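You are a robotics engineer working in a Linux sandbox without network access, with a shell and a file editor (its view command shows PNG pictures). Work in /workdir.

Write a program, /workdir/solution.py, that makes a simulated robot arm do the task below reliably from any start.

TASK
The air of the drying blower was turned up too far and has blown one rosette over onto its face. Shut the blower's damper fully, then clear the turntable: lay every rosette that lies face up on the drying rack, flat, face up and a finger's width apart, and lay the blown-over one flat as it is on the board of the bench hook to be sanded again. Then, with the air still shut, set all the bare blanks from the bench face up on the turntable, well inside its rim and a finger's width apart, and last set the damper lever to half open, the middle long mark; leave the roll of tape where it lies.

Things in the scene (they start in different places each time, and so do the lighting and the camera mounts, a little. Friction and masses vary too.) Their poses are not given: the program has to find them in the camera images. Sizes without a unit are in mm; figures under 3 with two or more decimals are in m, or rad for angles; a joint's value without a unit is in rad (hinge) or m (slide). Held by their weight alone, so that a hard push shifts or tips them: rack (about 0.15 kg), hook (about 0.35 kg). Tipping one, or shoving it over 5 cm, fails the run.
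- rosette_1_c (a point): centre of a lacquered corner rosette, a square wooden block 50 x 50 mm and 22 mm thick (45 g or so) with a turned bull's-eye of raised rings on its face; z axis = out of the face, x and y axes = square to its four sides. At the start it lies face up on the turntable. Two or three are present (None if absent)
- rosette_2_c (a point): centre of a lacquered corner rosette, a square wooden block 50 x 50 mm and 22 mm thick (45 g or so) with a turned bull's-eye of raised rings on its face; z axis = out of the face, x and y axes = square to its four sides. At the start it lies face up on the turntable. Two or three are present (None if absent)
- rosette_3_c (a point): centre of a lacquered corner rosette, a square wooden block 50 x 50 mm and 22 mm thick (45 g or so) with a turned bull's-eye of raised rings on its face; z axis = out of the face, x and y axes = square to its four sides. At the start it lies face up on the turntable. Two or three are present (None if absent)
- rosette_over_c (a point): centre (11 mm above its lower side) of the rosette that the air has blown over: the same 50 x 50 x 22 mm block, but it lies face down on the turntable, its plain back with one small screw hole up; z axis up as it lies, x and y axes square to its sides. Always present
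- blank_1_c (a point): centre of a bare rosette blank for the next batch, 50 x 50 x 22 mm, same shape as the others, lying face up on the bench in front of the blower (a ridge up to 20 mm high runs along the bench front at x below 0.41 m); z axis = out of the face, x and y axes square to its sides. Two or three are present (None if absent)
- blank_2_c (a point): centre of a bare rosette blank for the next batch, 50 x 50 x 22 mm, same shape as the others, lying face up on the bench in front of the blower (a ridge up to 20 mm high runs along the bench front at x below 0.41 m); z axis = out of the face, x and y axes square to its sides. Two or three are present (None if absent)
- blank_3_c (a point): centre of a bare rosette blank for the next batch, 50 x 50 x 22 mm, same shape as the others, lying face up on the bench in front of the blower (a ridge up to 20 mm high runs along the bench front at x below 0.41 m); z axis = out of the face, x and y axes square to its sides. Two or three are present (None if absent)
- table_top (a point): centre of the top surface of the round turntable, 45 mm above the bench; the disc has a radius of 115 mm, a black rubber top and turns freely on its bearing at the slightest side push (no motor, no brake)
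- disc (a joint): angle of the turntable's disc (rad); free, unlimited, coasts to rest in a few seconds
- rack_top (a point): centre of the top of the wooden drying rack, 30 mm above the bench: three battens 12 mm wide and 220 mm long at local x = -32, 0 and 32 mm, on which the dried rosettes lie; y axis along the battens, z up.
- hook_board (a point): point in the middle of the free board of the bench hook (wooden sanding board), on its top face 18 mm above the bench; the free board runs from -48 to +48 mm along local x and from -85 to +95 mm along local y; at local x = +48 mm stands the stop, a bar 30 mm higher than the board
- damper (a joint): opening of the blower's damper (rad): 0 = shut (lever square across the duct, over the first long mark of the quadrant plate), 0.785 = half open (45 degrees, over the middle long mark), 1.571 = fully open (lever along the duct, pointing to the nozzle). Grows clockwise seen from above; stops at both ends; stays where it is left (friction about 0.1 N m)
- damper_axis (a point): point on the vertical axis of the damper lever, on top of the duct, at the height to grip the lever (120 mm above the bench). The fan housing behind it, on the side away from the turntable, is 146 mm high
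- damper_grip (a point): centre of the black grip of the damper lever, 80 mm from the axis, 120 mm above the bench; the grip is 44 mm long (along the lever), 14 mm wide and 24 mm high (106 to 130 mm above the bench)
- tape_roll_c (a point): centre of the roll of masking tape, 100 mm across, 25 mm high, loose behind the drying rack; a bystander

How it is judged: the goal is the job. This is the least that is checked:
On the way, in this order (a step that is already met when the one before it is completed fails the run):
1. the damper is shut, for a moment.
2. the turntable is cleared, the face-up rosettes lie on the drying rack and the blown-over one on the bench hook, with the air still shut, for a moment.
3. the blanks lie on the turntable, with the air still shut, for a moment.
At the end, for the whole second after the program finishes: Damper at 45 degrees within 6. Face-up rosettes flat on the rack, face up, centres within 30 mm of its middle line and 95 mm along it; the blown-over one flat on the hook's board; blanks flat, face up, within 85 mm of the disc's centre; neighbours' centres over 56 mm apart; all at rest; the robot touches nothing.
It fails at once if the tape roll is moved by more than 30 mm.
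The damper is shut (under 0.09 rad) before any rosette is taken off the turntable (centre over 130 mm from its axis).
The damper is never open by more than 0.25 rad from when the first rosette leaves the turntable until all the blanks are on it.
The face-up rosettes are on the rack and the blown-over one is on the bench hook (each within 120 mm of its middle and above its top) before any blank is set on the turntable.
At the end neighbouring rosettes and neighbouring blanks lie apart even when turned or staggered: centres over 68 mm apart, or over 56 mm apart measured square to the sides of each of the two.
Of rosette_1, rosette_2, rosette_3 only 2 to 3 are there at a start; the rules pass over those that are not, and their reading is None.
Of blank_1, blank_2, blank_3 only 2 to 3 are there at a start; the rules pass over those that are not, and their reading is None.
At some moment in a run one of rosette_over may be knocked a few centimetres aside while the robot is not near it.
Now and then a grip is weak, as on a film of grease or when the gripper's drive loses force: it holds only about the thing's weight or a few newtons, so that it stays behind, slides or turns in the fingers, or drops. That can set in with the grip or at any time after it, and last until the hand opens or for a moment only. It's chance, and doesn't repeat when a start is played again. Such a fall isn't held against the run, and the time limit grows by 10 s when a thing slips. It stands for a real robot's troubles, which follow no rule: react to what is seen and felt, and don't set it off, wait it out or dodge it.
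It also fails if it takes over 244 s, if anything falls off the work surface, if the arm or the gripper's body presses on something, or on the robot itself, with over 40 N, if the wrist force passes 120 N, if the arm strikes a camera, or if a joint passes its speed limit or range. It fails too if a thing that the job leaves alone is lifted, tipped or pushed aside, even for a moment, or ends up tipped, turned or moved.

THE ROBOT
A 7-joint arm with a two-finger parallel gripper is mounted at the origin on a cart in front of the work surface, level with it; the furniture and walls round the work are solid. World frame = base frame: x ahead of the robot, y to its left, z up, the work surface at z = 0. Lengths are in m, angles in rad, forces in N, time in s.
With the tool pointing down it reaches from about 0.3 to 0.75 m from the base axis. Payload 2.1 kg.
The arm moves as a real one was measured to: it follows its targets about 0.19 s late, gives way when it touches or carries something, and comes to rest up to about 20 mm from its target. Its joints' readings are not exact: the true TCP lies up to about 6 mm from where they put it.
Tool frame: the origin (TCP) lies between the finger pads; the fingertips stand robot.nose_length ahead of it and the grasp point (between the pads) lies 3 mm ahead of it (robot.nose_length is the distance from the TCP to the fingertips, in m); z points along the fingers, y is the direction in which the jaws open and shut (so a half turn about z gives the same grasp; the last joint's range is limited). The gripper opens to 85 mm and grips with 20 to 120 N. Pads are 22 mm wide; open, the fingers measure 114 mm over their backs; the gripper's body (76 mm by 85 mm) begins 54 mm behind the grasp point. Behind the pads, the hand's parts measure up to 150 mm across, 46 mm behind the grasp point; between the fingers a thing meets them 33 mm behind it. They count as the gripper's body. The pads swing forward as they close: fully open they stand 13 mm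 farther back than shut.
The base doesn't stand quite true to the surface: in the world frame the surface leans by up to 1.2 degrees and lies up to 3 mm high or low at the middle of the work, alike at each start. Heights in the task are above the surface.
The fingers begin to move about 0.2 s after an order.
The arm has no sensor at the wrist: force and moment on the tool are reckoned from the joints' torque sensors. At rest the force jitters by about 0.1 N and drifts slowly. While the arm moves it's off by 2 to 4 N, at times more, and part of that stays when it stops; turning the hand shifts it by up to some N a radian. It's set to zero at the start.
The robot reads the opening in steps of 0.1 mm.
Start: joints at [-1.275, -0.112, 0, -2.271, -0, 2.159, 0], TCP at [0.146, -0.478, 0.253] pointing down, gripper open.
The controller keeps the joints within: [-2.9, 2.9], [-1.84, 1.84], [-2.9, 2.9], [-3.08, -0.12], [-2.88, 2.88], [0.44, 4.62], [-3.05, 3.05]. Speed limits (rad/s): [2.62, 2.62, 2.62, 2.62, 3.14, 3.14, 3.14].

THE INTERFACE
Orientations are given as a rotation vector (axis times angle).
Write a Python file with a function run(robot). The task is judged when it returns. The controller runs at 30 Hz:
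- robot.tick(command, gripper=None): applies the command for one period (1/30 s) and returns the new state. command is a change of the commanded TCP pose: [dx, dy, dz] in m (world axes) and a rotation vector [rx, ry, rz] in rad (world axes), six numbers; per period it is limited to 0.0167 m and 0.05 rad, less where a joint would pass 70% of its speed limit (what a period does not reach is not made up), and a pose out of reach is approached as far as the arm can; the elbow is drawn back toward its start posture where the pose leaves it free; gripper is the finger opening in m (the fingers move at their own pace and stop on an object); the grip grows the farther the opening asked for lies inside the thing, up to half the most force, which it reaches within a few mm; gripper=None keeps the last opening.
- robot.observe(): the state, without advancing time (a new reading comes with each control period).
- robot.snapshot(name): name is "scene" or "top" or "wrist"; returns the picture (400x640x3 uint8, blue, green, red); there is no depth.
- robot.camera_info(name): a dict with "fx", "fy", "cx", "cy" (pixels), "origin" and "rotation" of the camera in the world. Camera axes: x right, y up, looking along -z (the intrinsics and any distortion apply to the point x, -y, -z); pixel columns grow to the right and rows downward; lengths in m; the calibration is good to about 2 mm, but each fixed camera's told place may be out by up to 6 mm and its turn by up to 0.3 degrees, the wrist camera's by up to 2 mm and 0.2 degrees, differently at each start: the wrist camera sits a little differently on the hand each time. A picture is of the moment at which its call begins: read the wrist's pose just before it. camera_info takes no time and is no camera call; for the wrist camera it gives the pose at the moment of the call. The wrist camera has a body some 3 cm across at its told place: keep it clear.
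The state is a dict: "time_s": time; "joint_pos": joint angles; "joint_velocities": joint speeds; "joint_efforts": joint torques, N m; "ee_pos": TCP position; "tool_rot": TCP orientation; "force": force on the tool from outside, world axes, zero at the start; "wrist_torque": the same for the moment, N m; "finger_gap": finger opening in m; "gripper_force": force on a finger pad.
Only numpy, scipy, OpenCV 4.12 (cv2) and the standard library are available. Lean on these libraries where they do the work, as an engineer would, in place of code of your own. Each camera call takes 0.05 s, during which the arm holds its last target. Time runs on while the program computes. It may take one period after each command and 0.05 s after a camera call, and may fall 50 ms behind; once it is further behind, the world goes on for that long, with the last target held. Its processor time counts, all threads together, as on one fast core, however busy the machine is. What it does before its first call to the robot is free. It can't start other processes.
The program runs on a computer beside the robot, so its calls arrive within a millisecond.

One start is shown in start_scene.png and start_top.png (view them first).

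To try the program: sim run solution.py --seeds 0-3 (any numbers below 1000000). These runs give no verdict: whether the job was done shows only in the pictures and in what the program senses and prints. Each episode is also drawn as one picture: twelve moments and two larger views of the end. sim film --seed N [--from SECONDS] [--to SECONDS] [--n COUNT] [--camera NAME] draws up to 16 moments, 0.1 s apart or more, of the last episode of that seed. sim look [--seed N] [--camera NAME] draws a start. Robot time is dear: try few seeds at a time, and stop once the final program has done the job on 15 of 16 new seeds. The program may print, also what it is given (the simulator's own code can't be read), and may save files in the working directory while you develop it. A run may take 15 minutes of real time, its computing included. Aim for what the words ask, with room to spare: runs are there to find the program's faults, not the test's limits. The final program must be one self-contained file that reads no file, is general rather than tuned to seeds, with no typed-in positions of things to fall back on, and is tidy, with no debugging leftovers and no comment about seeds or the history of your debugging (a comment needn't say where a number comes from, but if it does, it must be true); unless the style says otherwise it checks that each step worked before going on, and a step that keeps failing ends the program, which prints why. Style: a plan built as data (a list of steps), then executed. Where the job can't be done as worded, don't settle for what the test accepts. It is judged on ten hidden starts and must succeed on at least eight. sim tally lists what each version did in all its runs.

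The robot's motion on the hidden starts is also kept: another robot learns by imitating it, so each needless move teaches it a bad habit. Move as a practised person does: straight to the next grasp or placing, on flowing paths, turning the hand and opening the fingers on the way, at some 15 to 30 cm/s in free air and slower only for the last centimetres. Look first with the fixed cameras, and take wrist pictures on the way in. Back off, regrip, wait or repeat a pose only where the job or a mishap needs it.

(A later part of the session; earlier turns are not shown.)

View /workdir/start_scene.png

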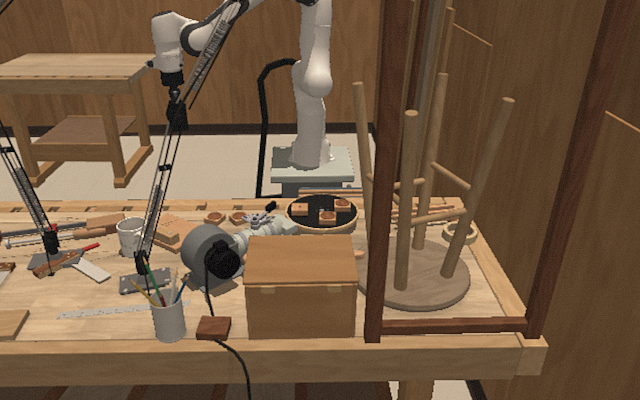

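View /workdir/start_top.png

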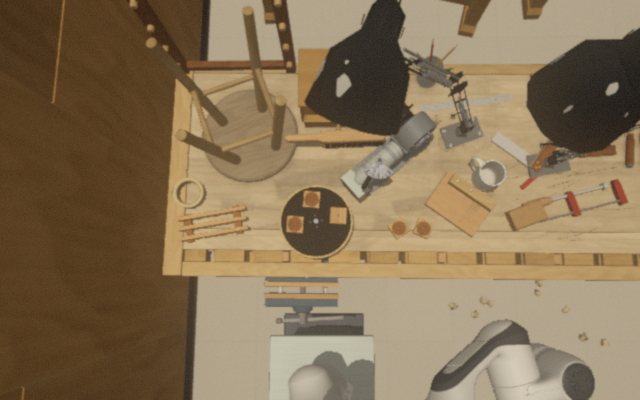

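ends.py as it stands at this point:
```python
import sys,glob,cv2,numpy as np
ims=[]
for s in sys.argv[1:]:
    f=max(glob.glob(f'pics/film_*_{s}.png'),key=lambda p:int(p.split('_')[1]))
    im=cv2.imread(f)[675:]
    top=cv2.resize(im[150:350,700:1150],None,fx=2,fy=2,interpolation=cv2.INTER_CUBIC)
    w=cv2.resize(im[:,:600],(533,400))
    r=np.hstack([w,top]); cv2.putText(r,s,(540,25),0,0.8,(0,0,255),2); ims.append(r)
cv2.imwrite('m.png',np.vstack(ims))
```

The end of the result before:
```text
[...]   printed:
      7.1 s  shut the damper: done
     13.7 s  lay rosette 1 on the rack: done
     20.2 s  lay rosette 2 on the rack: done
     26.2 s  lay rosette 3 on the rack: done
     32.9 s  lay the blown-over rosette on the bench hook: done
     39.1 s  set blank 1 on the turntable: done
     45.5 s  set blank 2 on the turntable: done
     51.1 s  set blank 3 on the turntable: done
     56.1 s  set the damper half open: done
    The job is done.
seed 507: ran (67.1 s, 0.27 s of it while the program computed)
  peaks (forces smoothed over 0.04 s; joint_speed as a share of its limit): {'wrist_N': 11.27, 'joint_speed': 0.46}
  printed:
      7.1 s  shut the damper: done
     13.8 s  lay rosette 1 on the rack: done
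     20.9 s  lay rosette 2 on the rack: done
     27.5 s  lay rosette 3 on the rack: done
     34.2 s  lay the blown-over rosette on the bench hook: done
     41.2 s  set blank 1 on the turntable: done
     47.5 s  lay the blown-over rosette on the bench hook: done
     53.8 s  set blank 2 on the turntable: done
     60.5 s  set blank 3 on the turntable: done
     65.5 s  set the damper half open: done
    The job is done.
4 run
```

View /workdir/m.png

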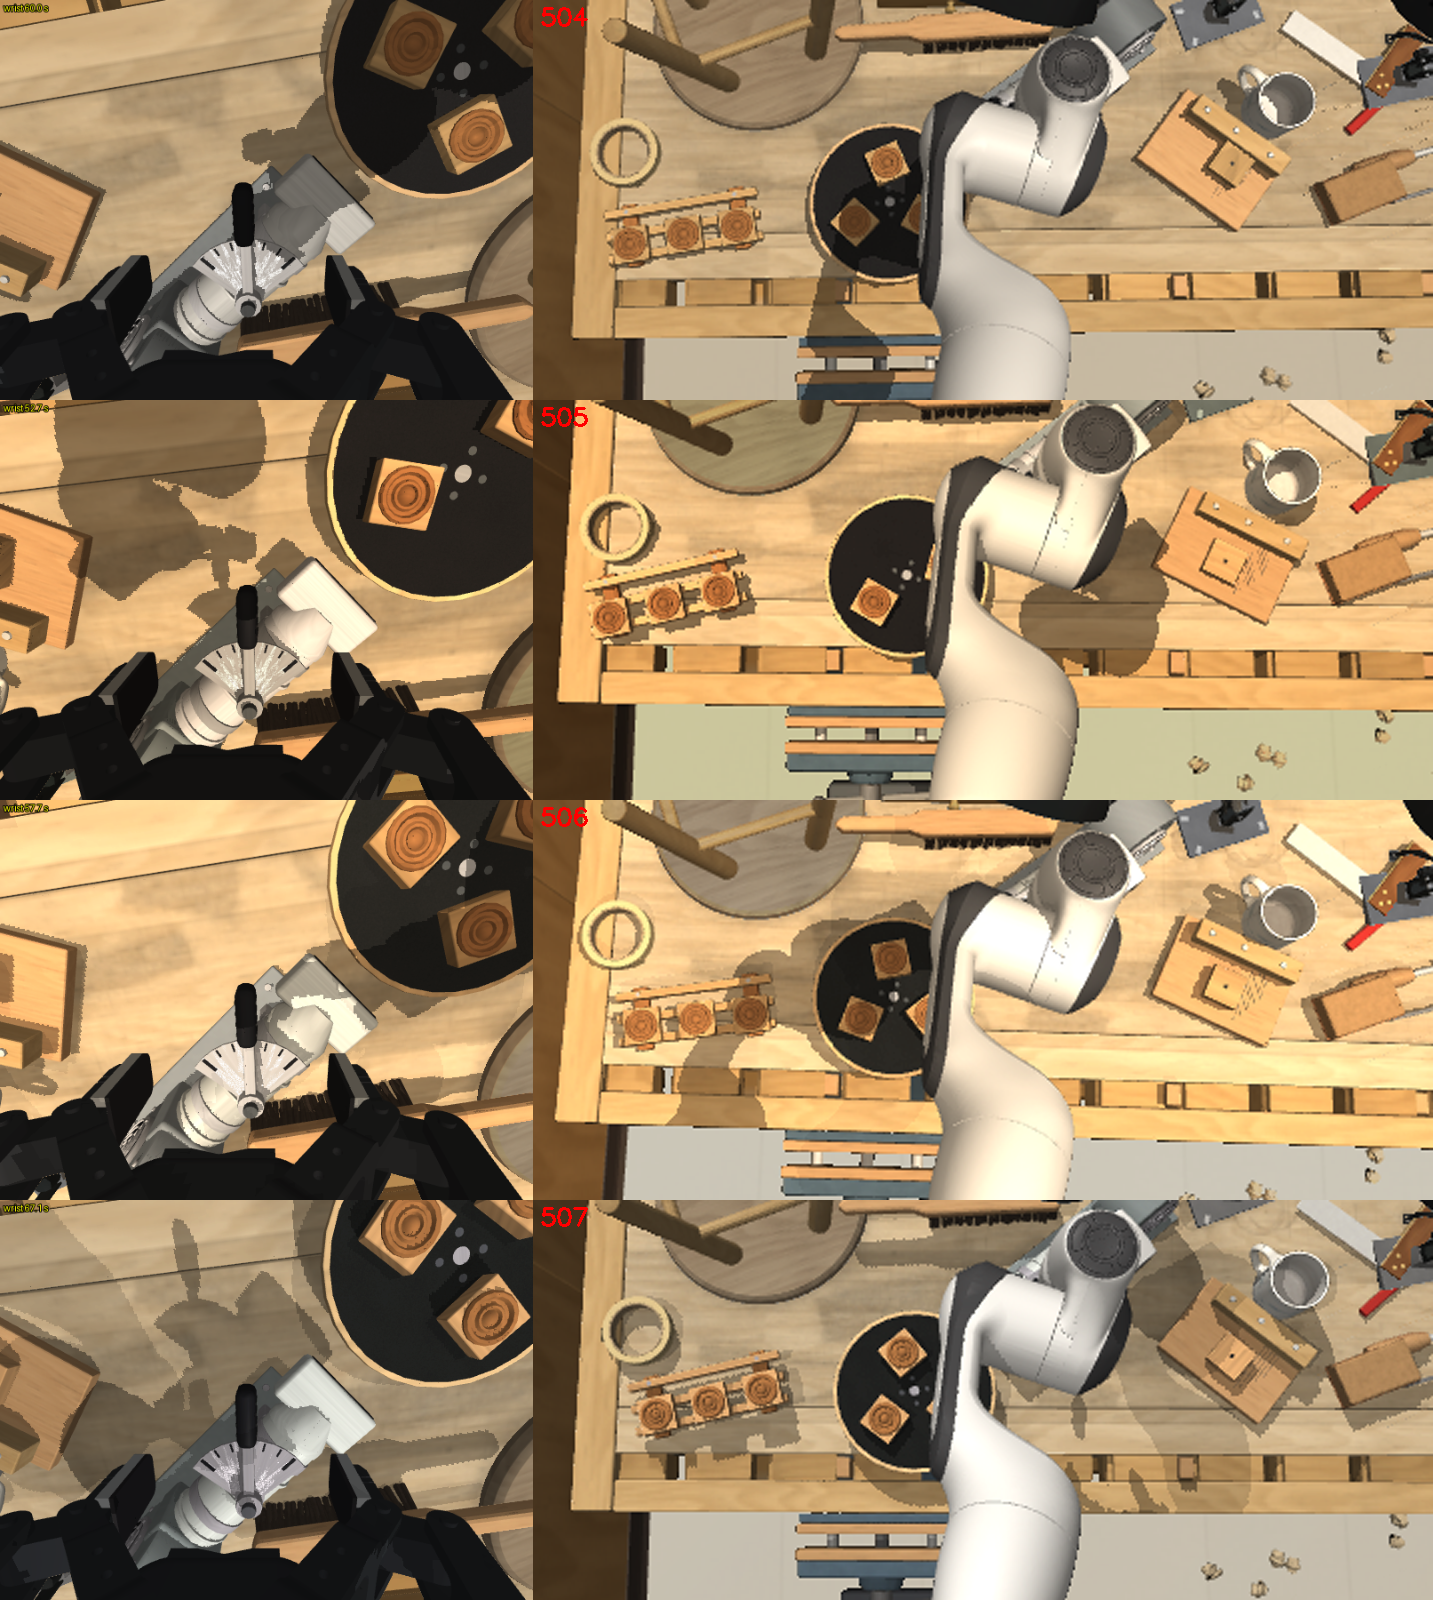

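```bash
cd /workdir && sim run solution.py --seeds 508-511 | grep -v "inspect\|come to rest\|drawn"; python3 ends.py 508 509 510 511
```

View /workdir/m.png

```text
seed 508: ran (58.52 s, 0.28 s of it while the program computed)
  peaks (forces smoothed over 0.04 s; joint_speed as a share of its limit): {'wrist_N': 9.05, 'joint_speed': 0.58}
  printed:
      6.8 s  shut the damper: done
     13.2 s  lay rosette 1 on the rack: done
     19.8 s  lay rosette 2 on the rack: done
     26.3 s  lay rosette 3 on the rack: done
     33.8 s  lay the blown-over rosette on the bench hook: done
     40.3 s  set blank 1 on the turntable: done
     46.4 s  set blank 2 on the turntable: done
     51.9 s  set blank 3 on the turntable: done
     56.9 s  set the damper half open: done
    The job is done.
seed 509: ran (53.16 s, 0.29 s of it while the program computed)
  peaks (forces smoothed over 0.04 s; joint_speed as a share of its limit): {'wrist_N': 9.86, 'joint_speed': 0.5}
  printed:
      7.1 s  shut the damper: done
     13.5 s  lay rosette 1 on the rack: done
     20.5 s  lay rosette 2 on the rack: done
     28.0 s  lay the blown-over rosette on the bench hook: done
     35.1 s  set blank 1 on the turntable: done
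     41.0 s  set blank 2 on the turntable: done
     46.3 s  set blank 3 on the turntable: done
     51.5 s  set the damper half open: done
    The job is done.
seed 510: ran (53.33 s, 0.46 s of it while the program computed)
  peaks (forces smoothed over 0.04 s; joint_speed as a share of its limit): {'wrist_N': 9.88, 'joint_speed': 0.41}
  printed:
      6.8 s  shut the damper: done
     14.0 s  lay rosette 1 on the rack: done
     20.4 s  lay rosette 2 on the rack: done
     27.8 s  lay the blown-over rosette on the bench hook: done
     35.7 s  set blank 1 on the turntable: done
     41.4 s  set blank 2 on the turntable: done
     46.8 s  set blank 3 on the turntable: done
     51.7 s  set the damper half open: done
    The job is done.
seed 511: ran (47.88 s, 0.29 s of it while the program computed)
  peaks (forces smoothed over 0.04 s; joint_speed as a share of its limit): {'wrist_N': 9.58, 'joint_speed': 0.46}
  printed:
      7.4 s  shut the damper: done
     13.6 s  lay rosette 1 on the rack: done
     20.5 s  lay rosette 2 on the rack: done
     28.4 s  lay the blown-over rosette on the bench hook: done
     34.9 s  set blank 1 on the turntable: done
     41.1 s  set blank 2 on the turntable: done
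     46.3 s  set the damper half open: done
    The job is done.
4 run
```

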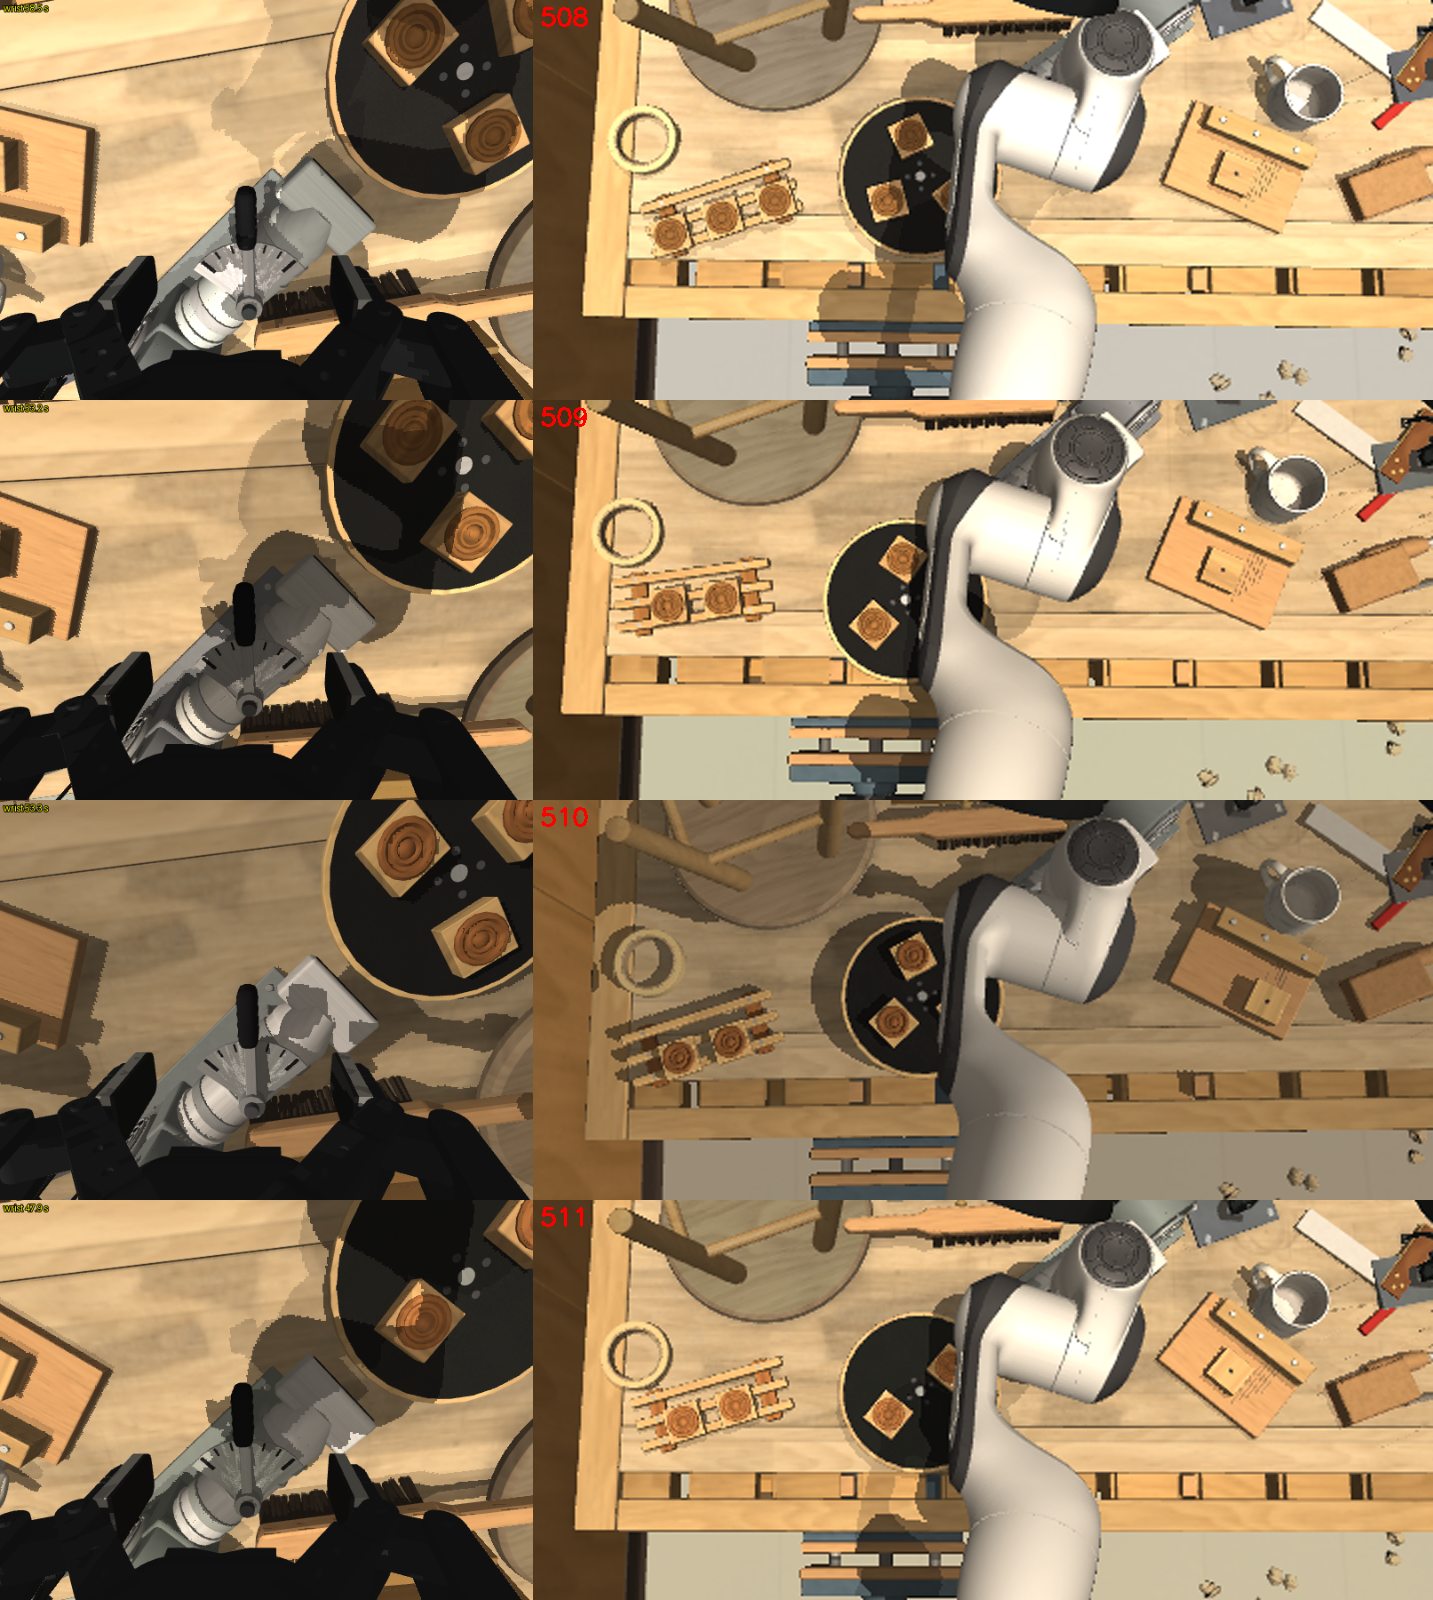

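```bash
cd /workdir && sim run solution.py --seeds 512-515 | grep -v "inspect\|come to rest\|drawn"; python3 ends.py 512 513 514 515
```

View /workdir/m.png

```text
seed 512: ran (45.43 s, 0.33 s of it while the program computed)
  peaks (forces smoothed over 0.04 s; joint_speed as a share of its limit): {'wrist_N': 10.53, 'joint_speed': 0.51}
  printed:
      6.6 s  shut the damper: done
     12.8 s  lay rosette 1 on the rack: done
     19.5 s  lay rosette 2 on the rack: done
     26.5 s  lay the blown-over rosette on the bench hook: done
     33.0 s  set blank 1 on the turntable: done
     38.9 s  set blank 2 on the turntable: done
     43.8 s  set the damper half open: done
    The job is done.
seed 513: ran (54.31 s, 0.24 s of it while the program computed)
  peaks (forces smoothed over 0.04 s; joint_speed as a share of its limit): {'wrist_N': 12.41, 'joint_speed': 0.44}
  printed:
      6.7 s  shut the damper: done
     13.9 s  lay rosette 1 on the rack: done
     21.1 s  lay rosette 2 on the rack: done
     28.1 s  lay the blown-over rosette on the bench hook: done
     35.6 s  set blank 1 on the turntable: done
     42.4 s  set blank 2 on the turntable: done
     47.8 s  set blank 3 on the turntable: done
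     52.7 s  set the damper half open: done
    The job is done.
seed 514: ran (53.42 s, 0.32 s of it while the program computed)
  peaks (forces smoothed over 0.04 s; joint_speed as a share of its limit): {'wrist_N': 10.85, 'joint_speed': 0.51}
  printed:
      6.8 s  shut the damper: done
     13.3 s  lay rosette 1 on the rack: done
     20.4 s  lay rosette 2 on the rack: done
     27.4 s  lay the blown-over rosette on the bench hook: done
     34.2 s  set blank 1 on the turntable: done
     40.9 s  set blank 2 on the turntable: done
     46.6 s  set blank 3 on the turntable: done
     51.8 s  set the damper half open: done
    The job is done.
seed 515: ran (52.15 s, 0.3 s of it while the program computed)
  peaks (forces smoothed over 0.04 s; joint_speed as a share of its limit): {'wrist_N': 9.32, 'joint_speed': 0.48}
  printed:
      7.3 s  shut the damper: done
     13.8 s  lay rosette 1 on the rack: done
     20.0 s  lay rosette 2 on the rack: done
     26.8 s  lay the blown-over rosette on the bench hook: done
     33.5 s  set blank 1 on the turntable: done
     39.9 s  lay the blown-over rosette on the bench hook: done
     45.6 s  set blank 2 on the turntable: done
     50.5 s  set the damper half open: done
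    The job is done.
4 run
```

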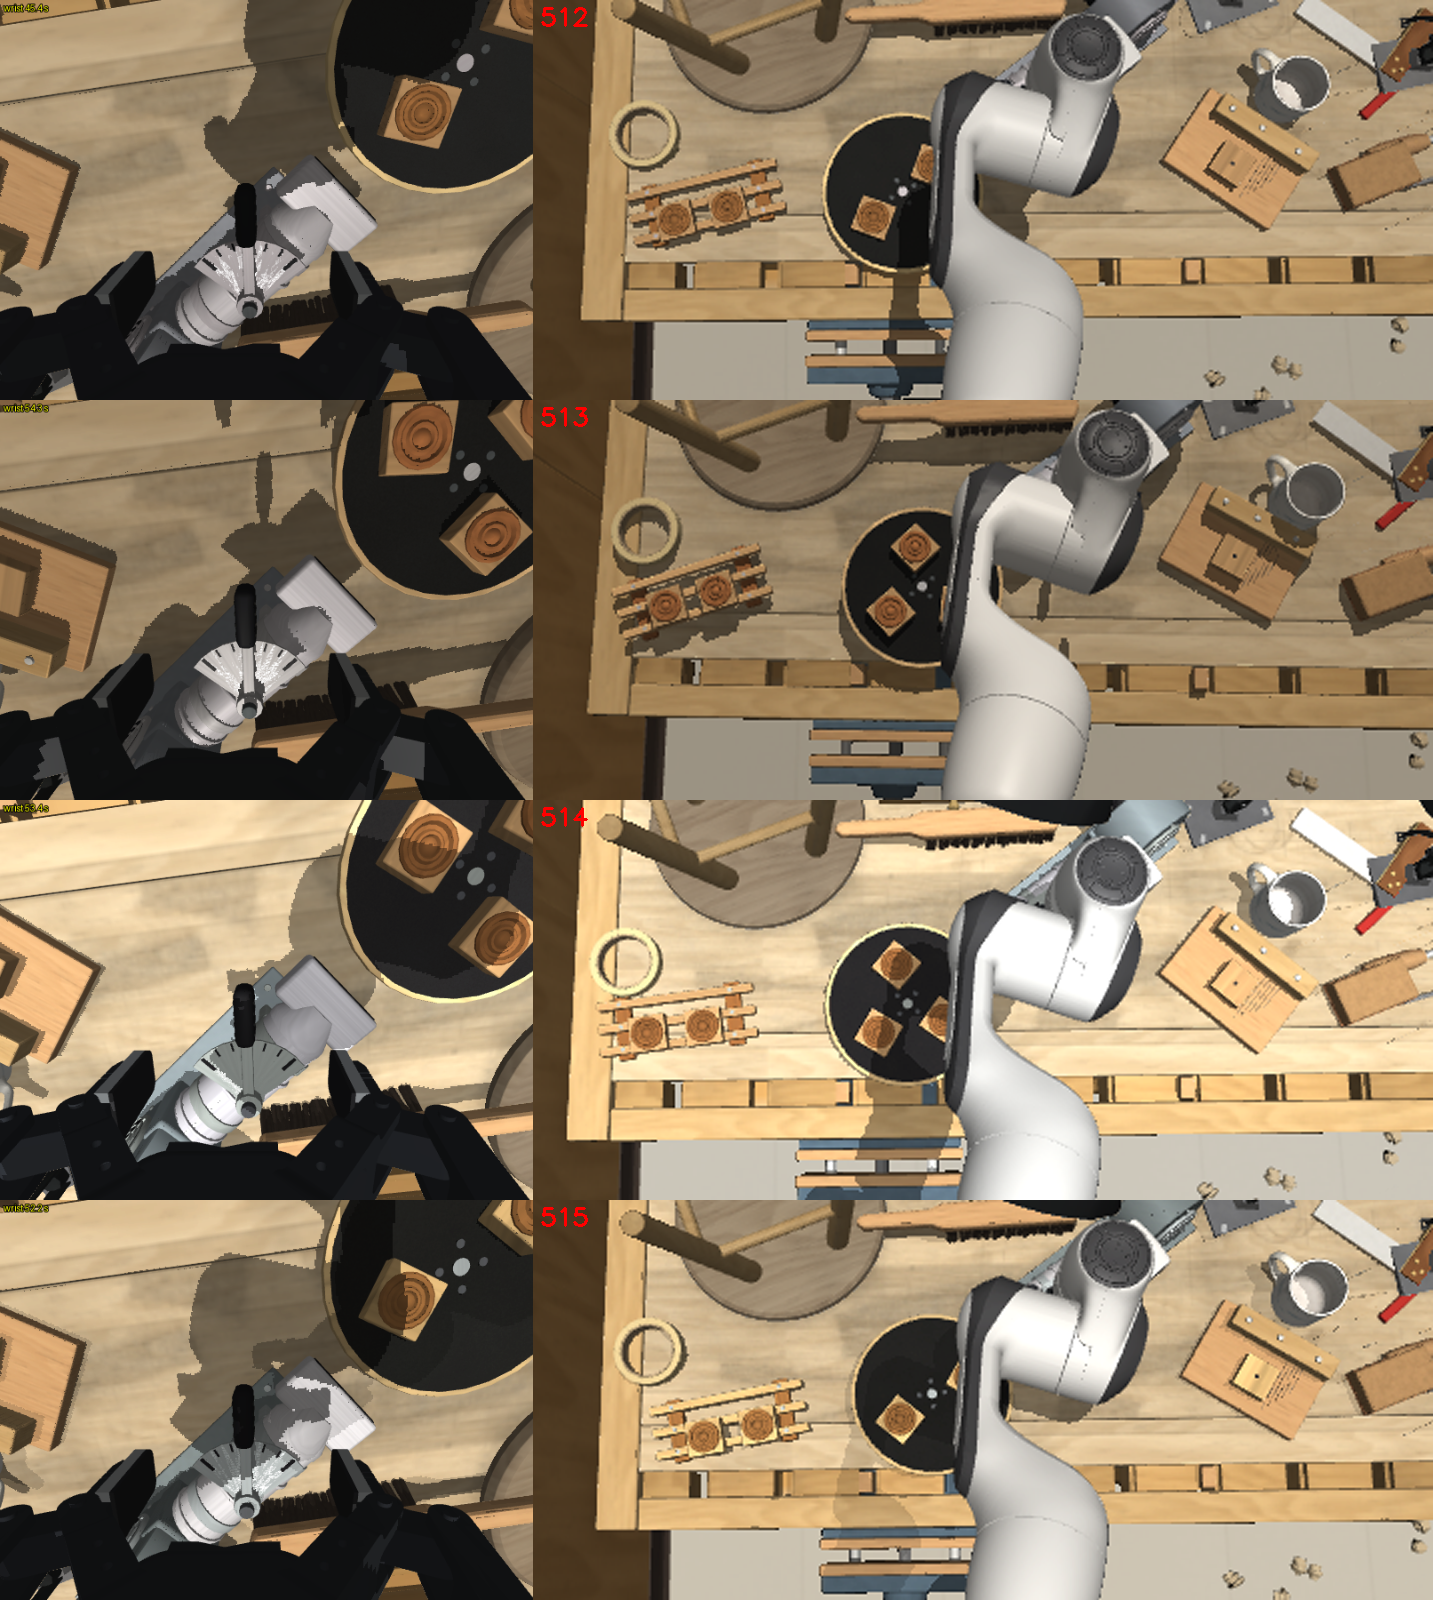

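```bash
cd /workdir && sim run solution.py --seeds 516-519 | grep -v "inspect\|come to rest\|drawn"; python3 ends.py 516 517 518 519; sim tally | tail -8; grep -n "seed\|open(\|pickle\|debug" solution.py
```

View /workdir/m.png

```text
seed 516: ran (47.67 s, 0.28 s of it while the program computed)
  peaks (forces smoothed over 0.04 s; joint_speed as a share of its limit): {'wrist_N': 10.95, 'joint_speed': 0.52}
  printed:
      7.2 s  shut the damper: done
     14.1 s  lay rosette 1 on the rack: done
     21.1 s  lay rosette 2 on the rack: done
     29.1 s  lay the blown-over rosette on the bench hook: done
     35.4 s  set blank 1 on the turntable: done
     41.3 s  set blank 2 on the turntable: done
     46.1 s  set the damper half open: done
    The job is done.
seed 517: ran (46.93 s, 0.28 s of it while the program computed)
  peaks (forces smoothed over 0.04 s; joint_speed as a share of its limit): {'wrist_N': 10.13, 'joint_speed': 0.48}
  printed:
      6.8 s  shut the damper: done
     13.3 s  lay rosette 1 on the rack: done
     19.6 s  lay rosette 2 on the rack: done
     27.2 s  lay the blown-over rosette on the bench hook: done
     33.9 s  set blank 1 on the turntable: done
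     40.1 s  set blank 2 on the turntable: done
     45.3 s  set the damper half open: done
    The job is done.
seed 518: ran (59.2 s, 0.28 s of it while the program computed)
  peaks (forces smoothed over 0.04 s; joint_speed as a share of its limit): {'wrist_N': 9.92, 'joint_speed': 0.42}
  printed:
      7.2 s  shut the damper: done
     14.0 s  lay rosette 1 on the rack: done
     20.4 s  lay rosette 2 on the rack: done
     27.1 s  lay rosette 3 on the rack: done
     34.0 s  lay the blown-over rosette on the bench hook: done
     40.6 s  set blank 1 on the turntable: done
     46.8 s  lay the blown-over rosette on the bench hook: done
     52.8 s  set blank 2 on the turntable: done
     57.6 s  set the damper half open: done
    The job is done.
seed 519: ran (68.48 s, 0.25 s of it while the program computed)
  peaks (forces smoothed over 0.04 s; joint_speed as a share of its limit): {'wrist_N': 10.92, 'joint_speed': 0.52}
  printed:
      6.5 s  shut the damper: done
     13.0 s  lay rosette 1 on the rack: done
     20.6 s  lay rosette 2 on the rack: done
     27.6 s  lay the blown-over rosette on the bench hook: done
     36.7 s  set blank 1 on the turntable: an earlier step has come undone
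     43.2 s  lay the blown-over rosette on the bench hook: done
     50.2 s  set blank 1 on the turntable: done
     56.1 s  set blank 2 on the turntable: done
     61.7 s  set blank 3 on the turntable: done
     66.9 s  set the damper half open: done
    The job is done.
4 run
version 8, dev.py: 2 runs, on seeds 2,8; peak wrist force 15 N, highest fall 38 mm, largest shift of a thing to be left alone 0 mm
version 9, solution.py: 4 runs, on seeds 200-203; peak wrist force 11 N, highest fall 0 mm, largest shift of a thing to be left alone 0 mm
version 10, dev.py: 1 runs, on seeds 202; peak wrist force 10 N, highest fall 0 mm, largest shift of a thing to be left alone 0 mm
version 11, solution.py: 16 runs, on seeds 204-219; peak wrist force 17 N, highest fall 6 mm, largest shift of a thing to be left alone 0 mm
version 12, snap.py: 1 runs, on seeds 217; peak wrist force 0 N, highest fall 0 mm, largest shift of a thing to be left alone 0 mm
version 13, solution.py: 4 runs, on seeds 500-503; peak wrist force 12 N, highest fall 0 mm, largest shift of a thing to be left alone 0 mm
version 14, dev.py: 1 runs, on seeds 501; peak wrist force 11 N, highest fall 0 mm, largest shift of a thing to be left alone 0 mm
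version 15, solution.py as it stands: 16 runs, on seeds 504-519; peak wrist force 14 N, highest fall 4 mm, largest shift of a thing to be left alone 0 mm
```

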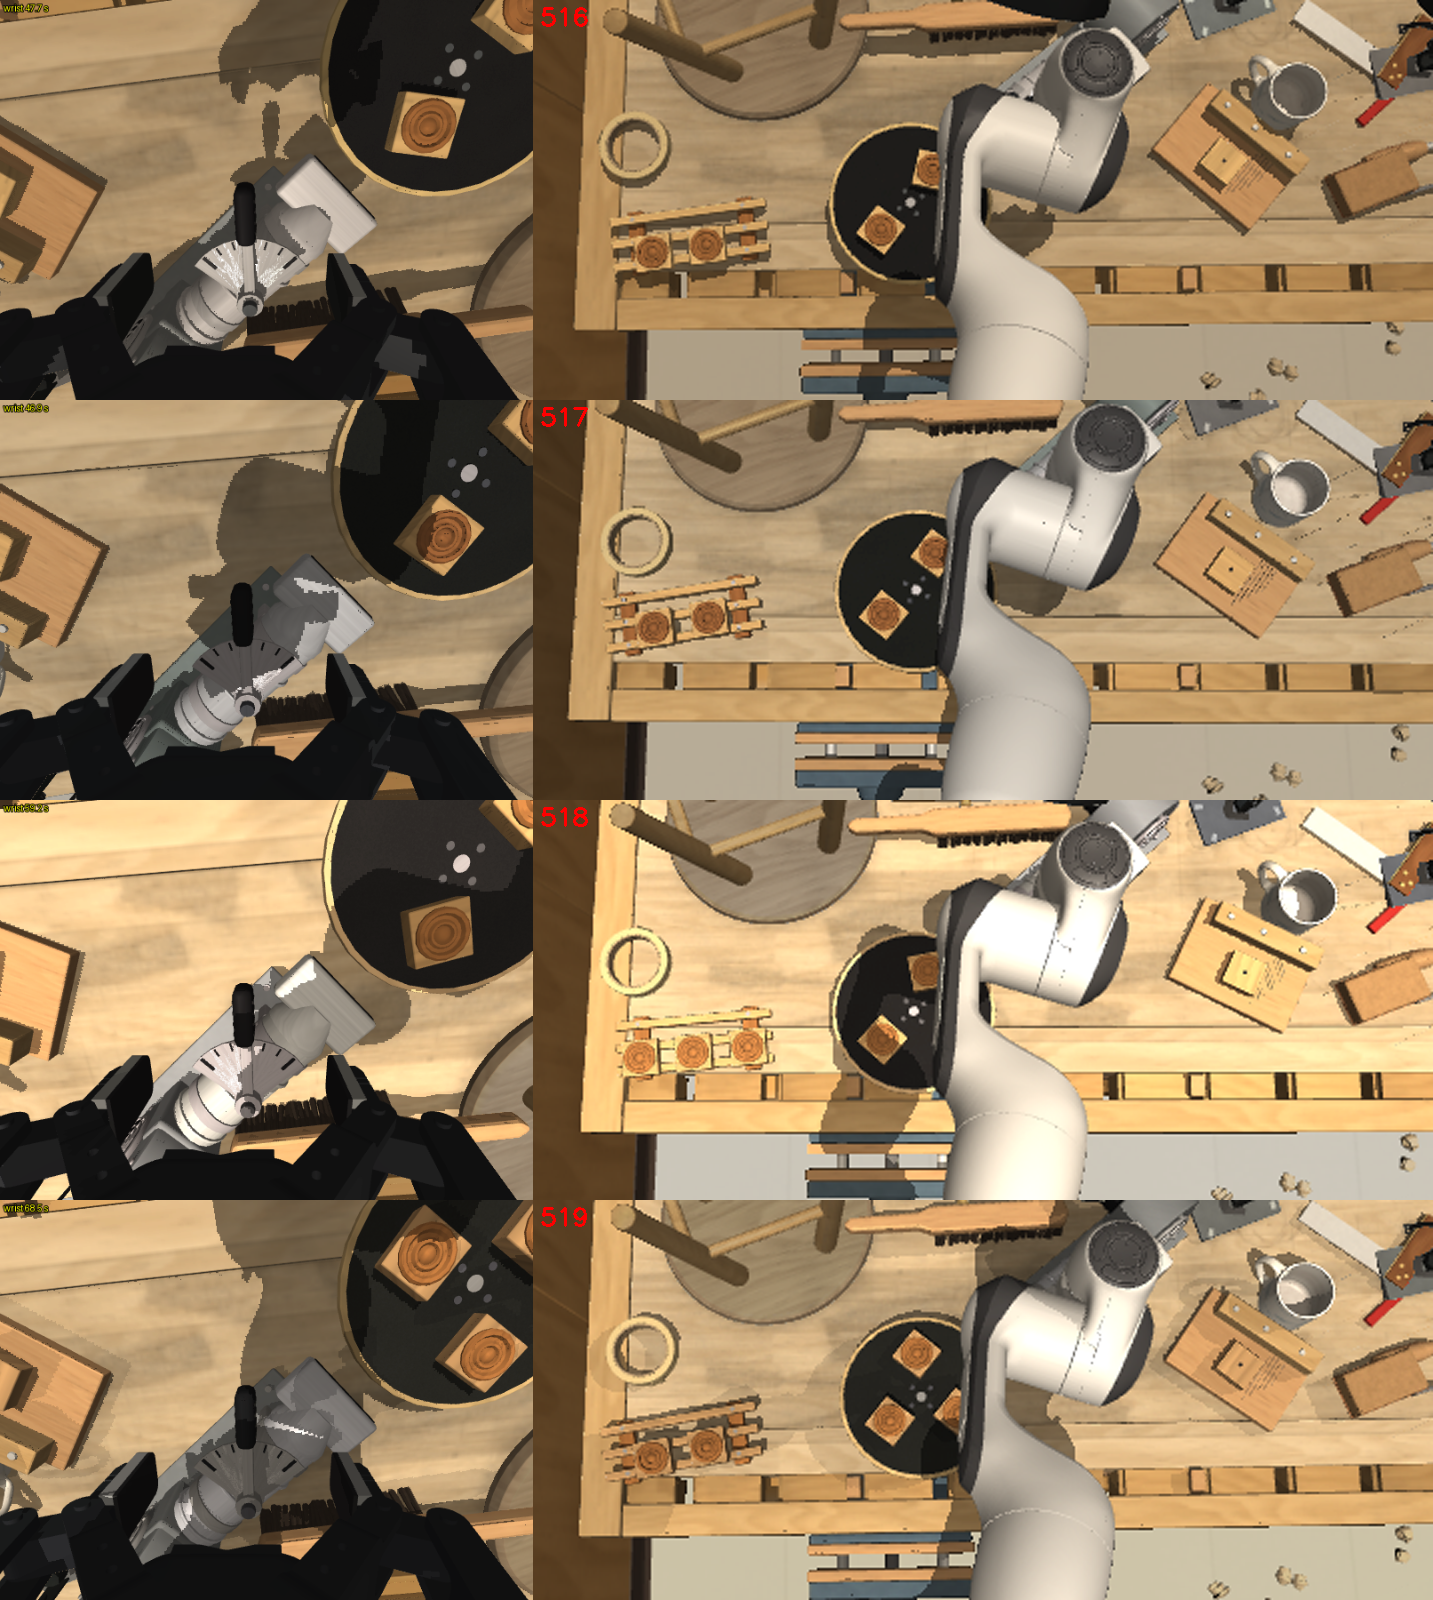

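```bash
cd /workdir && sim tally; wc -l solution.py
```

```text
versions 1-3: 6 runs
version 4, dev.py: 4 runs, on seeds 0,4,15,20; peak wrist force 26 N, highest fall 0 mm, largest shift of a thing to be left alone 0 mm
version 5, dev.py: 3 runs, on seeds 1,3,15; peak wrist force 8 N, highest fall 44 mm, largest shift of a thing to be left alone 0 mm
version 6, dev.py: 8 runs, on seeds 100-107; peak wrist force 42 N, highest fall 4 mm, largest shift of a thing to be left alone 0 mm
version 7, dev.py: 4 runs, on seeds 104,106,108-109; peak wrist force 11 N, highest fall 2 mm, largest shift of a thing to be left alone 0 mm
version 8, dev.py: 2 runs, on seeds 2,8; peak wrist force 15 N, highest fall 38 mm, largest shift of a thing to be left alone 0 mm
version 9, solution.py: 4 runs, on seeds 200-203; peak wrist force 11 N, highest fall 0 mm, largest shift of a thing to be left alone 0 mm
version 10, dev.py: 1 runs, on seeds 202; peak wrist force 10 N, highest fall 0 mm, largest shift of a thing to be left alone 0 mm
version 11, solution.py: 16 runs, on seeds 204-219; peak wrist force 17 N, highest fall 6 mm, largest shift of a thing to be left alone 0 mm
version 12, snap.py: 1 runs, on seeds 217; peak wrist force 0 N, highest fall 0 mm, largest shift of a thing to be left alone 0 mm
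version 13, solution.py: 4 runs, on seeds 500-503; peak wrist force 12 N, highest fall 0 mm, largest shift of a thing to be left alone 0 mm
version 14, dev.py: 1 runs, on seeds 501; peak wrist force 11 N, highest fall 0 mm, largest shift of a thing to be left alone 0 mm
version 15, solution.py as it stands: 16 runs, on seeds 504-519; peak wrist force 14 N, highest fall 4 mm, largest shift of a thing to be left alone 0 mm
1155 solution.py
```

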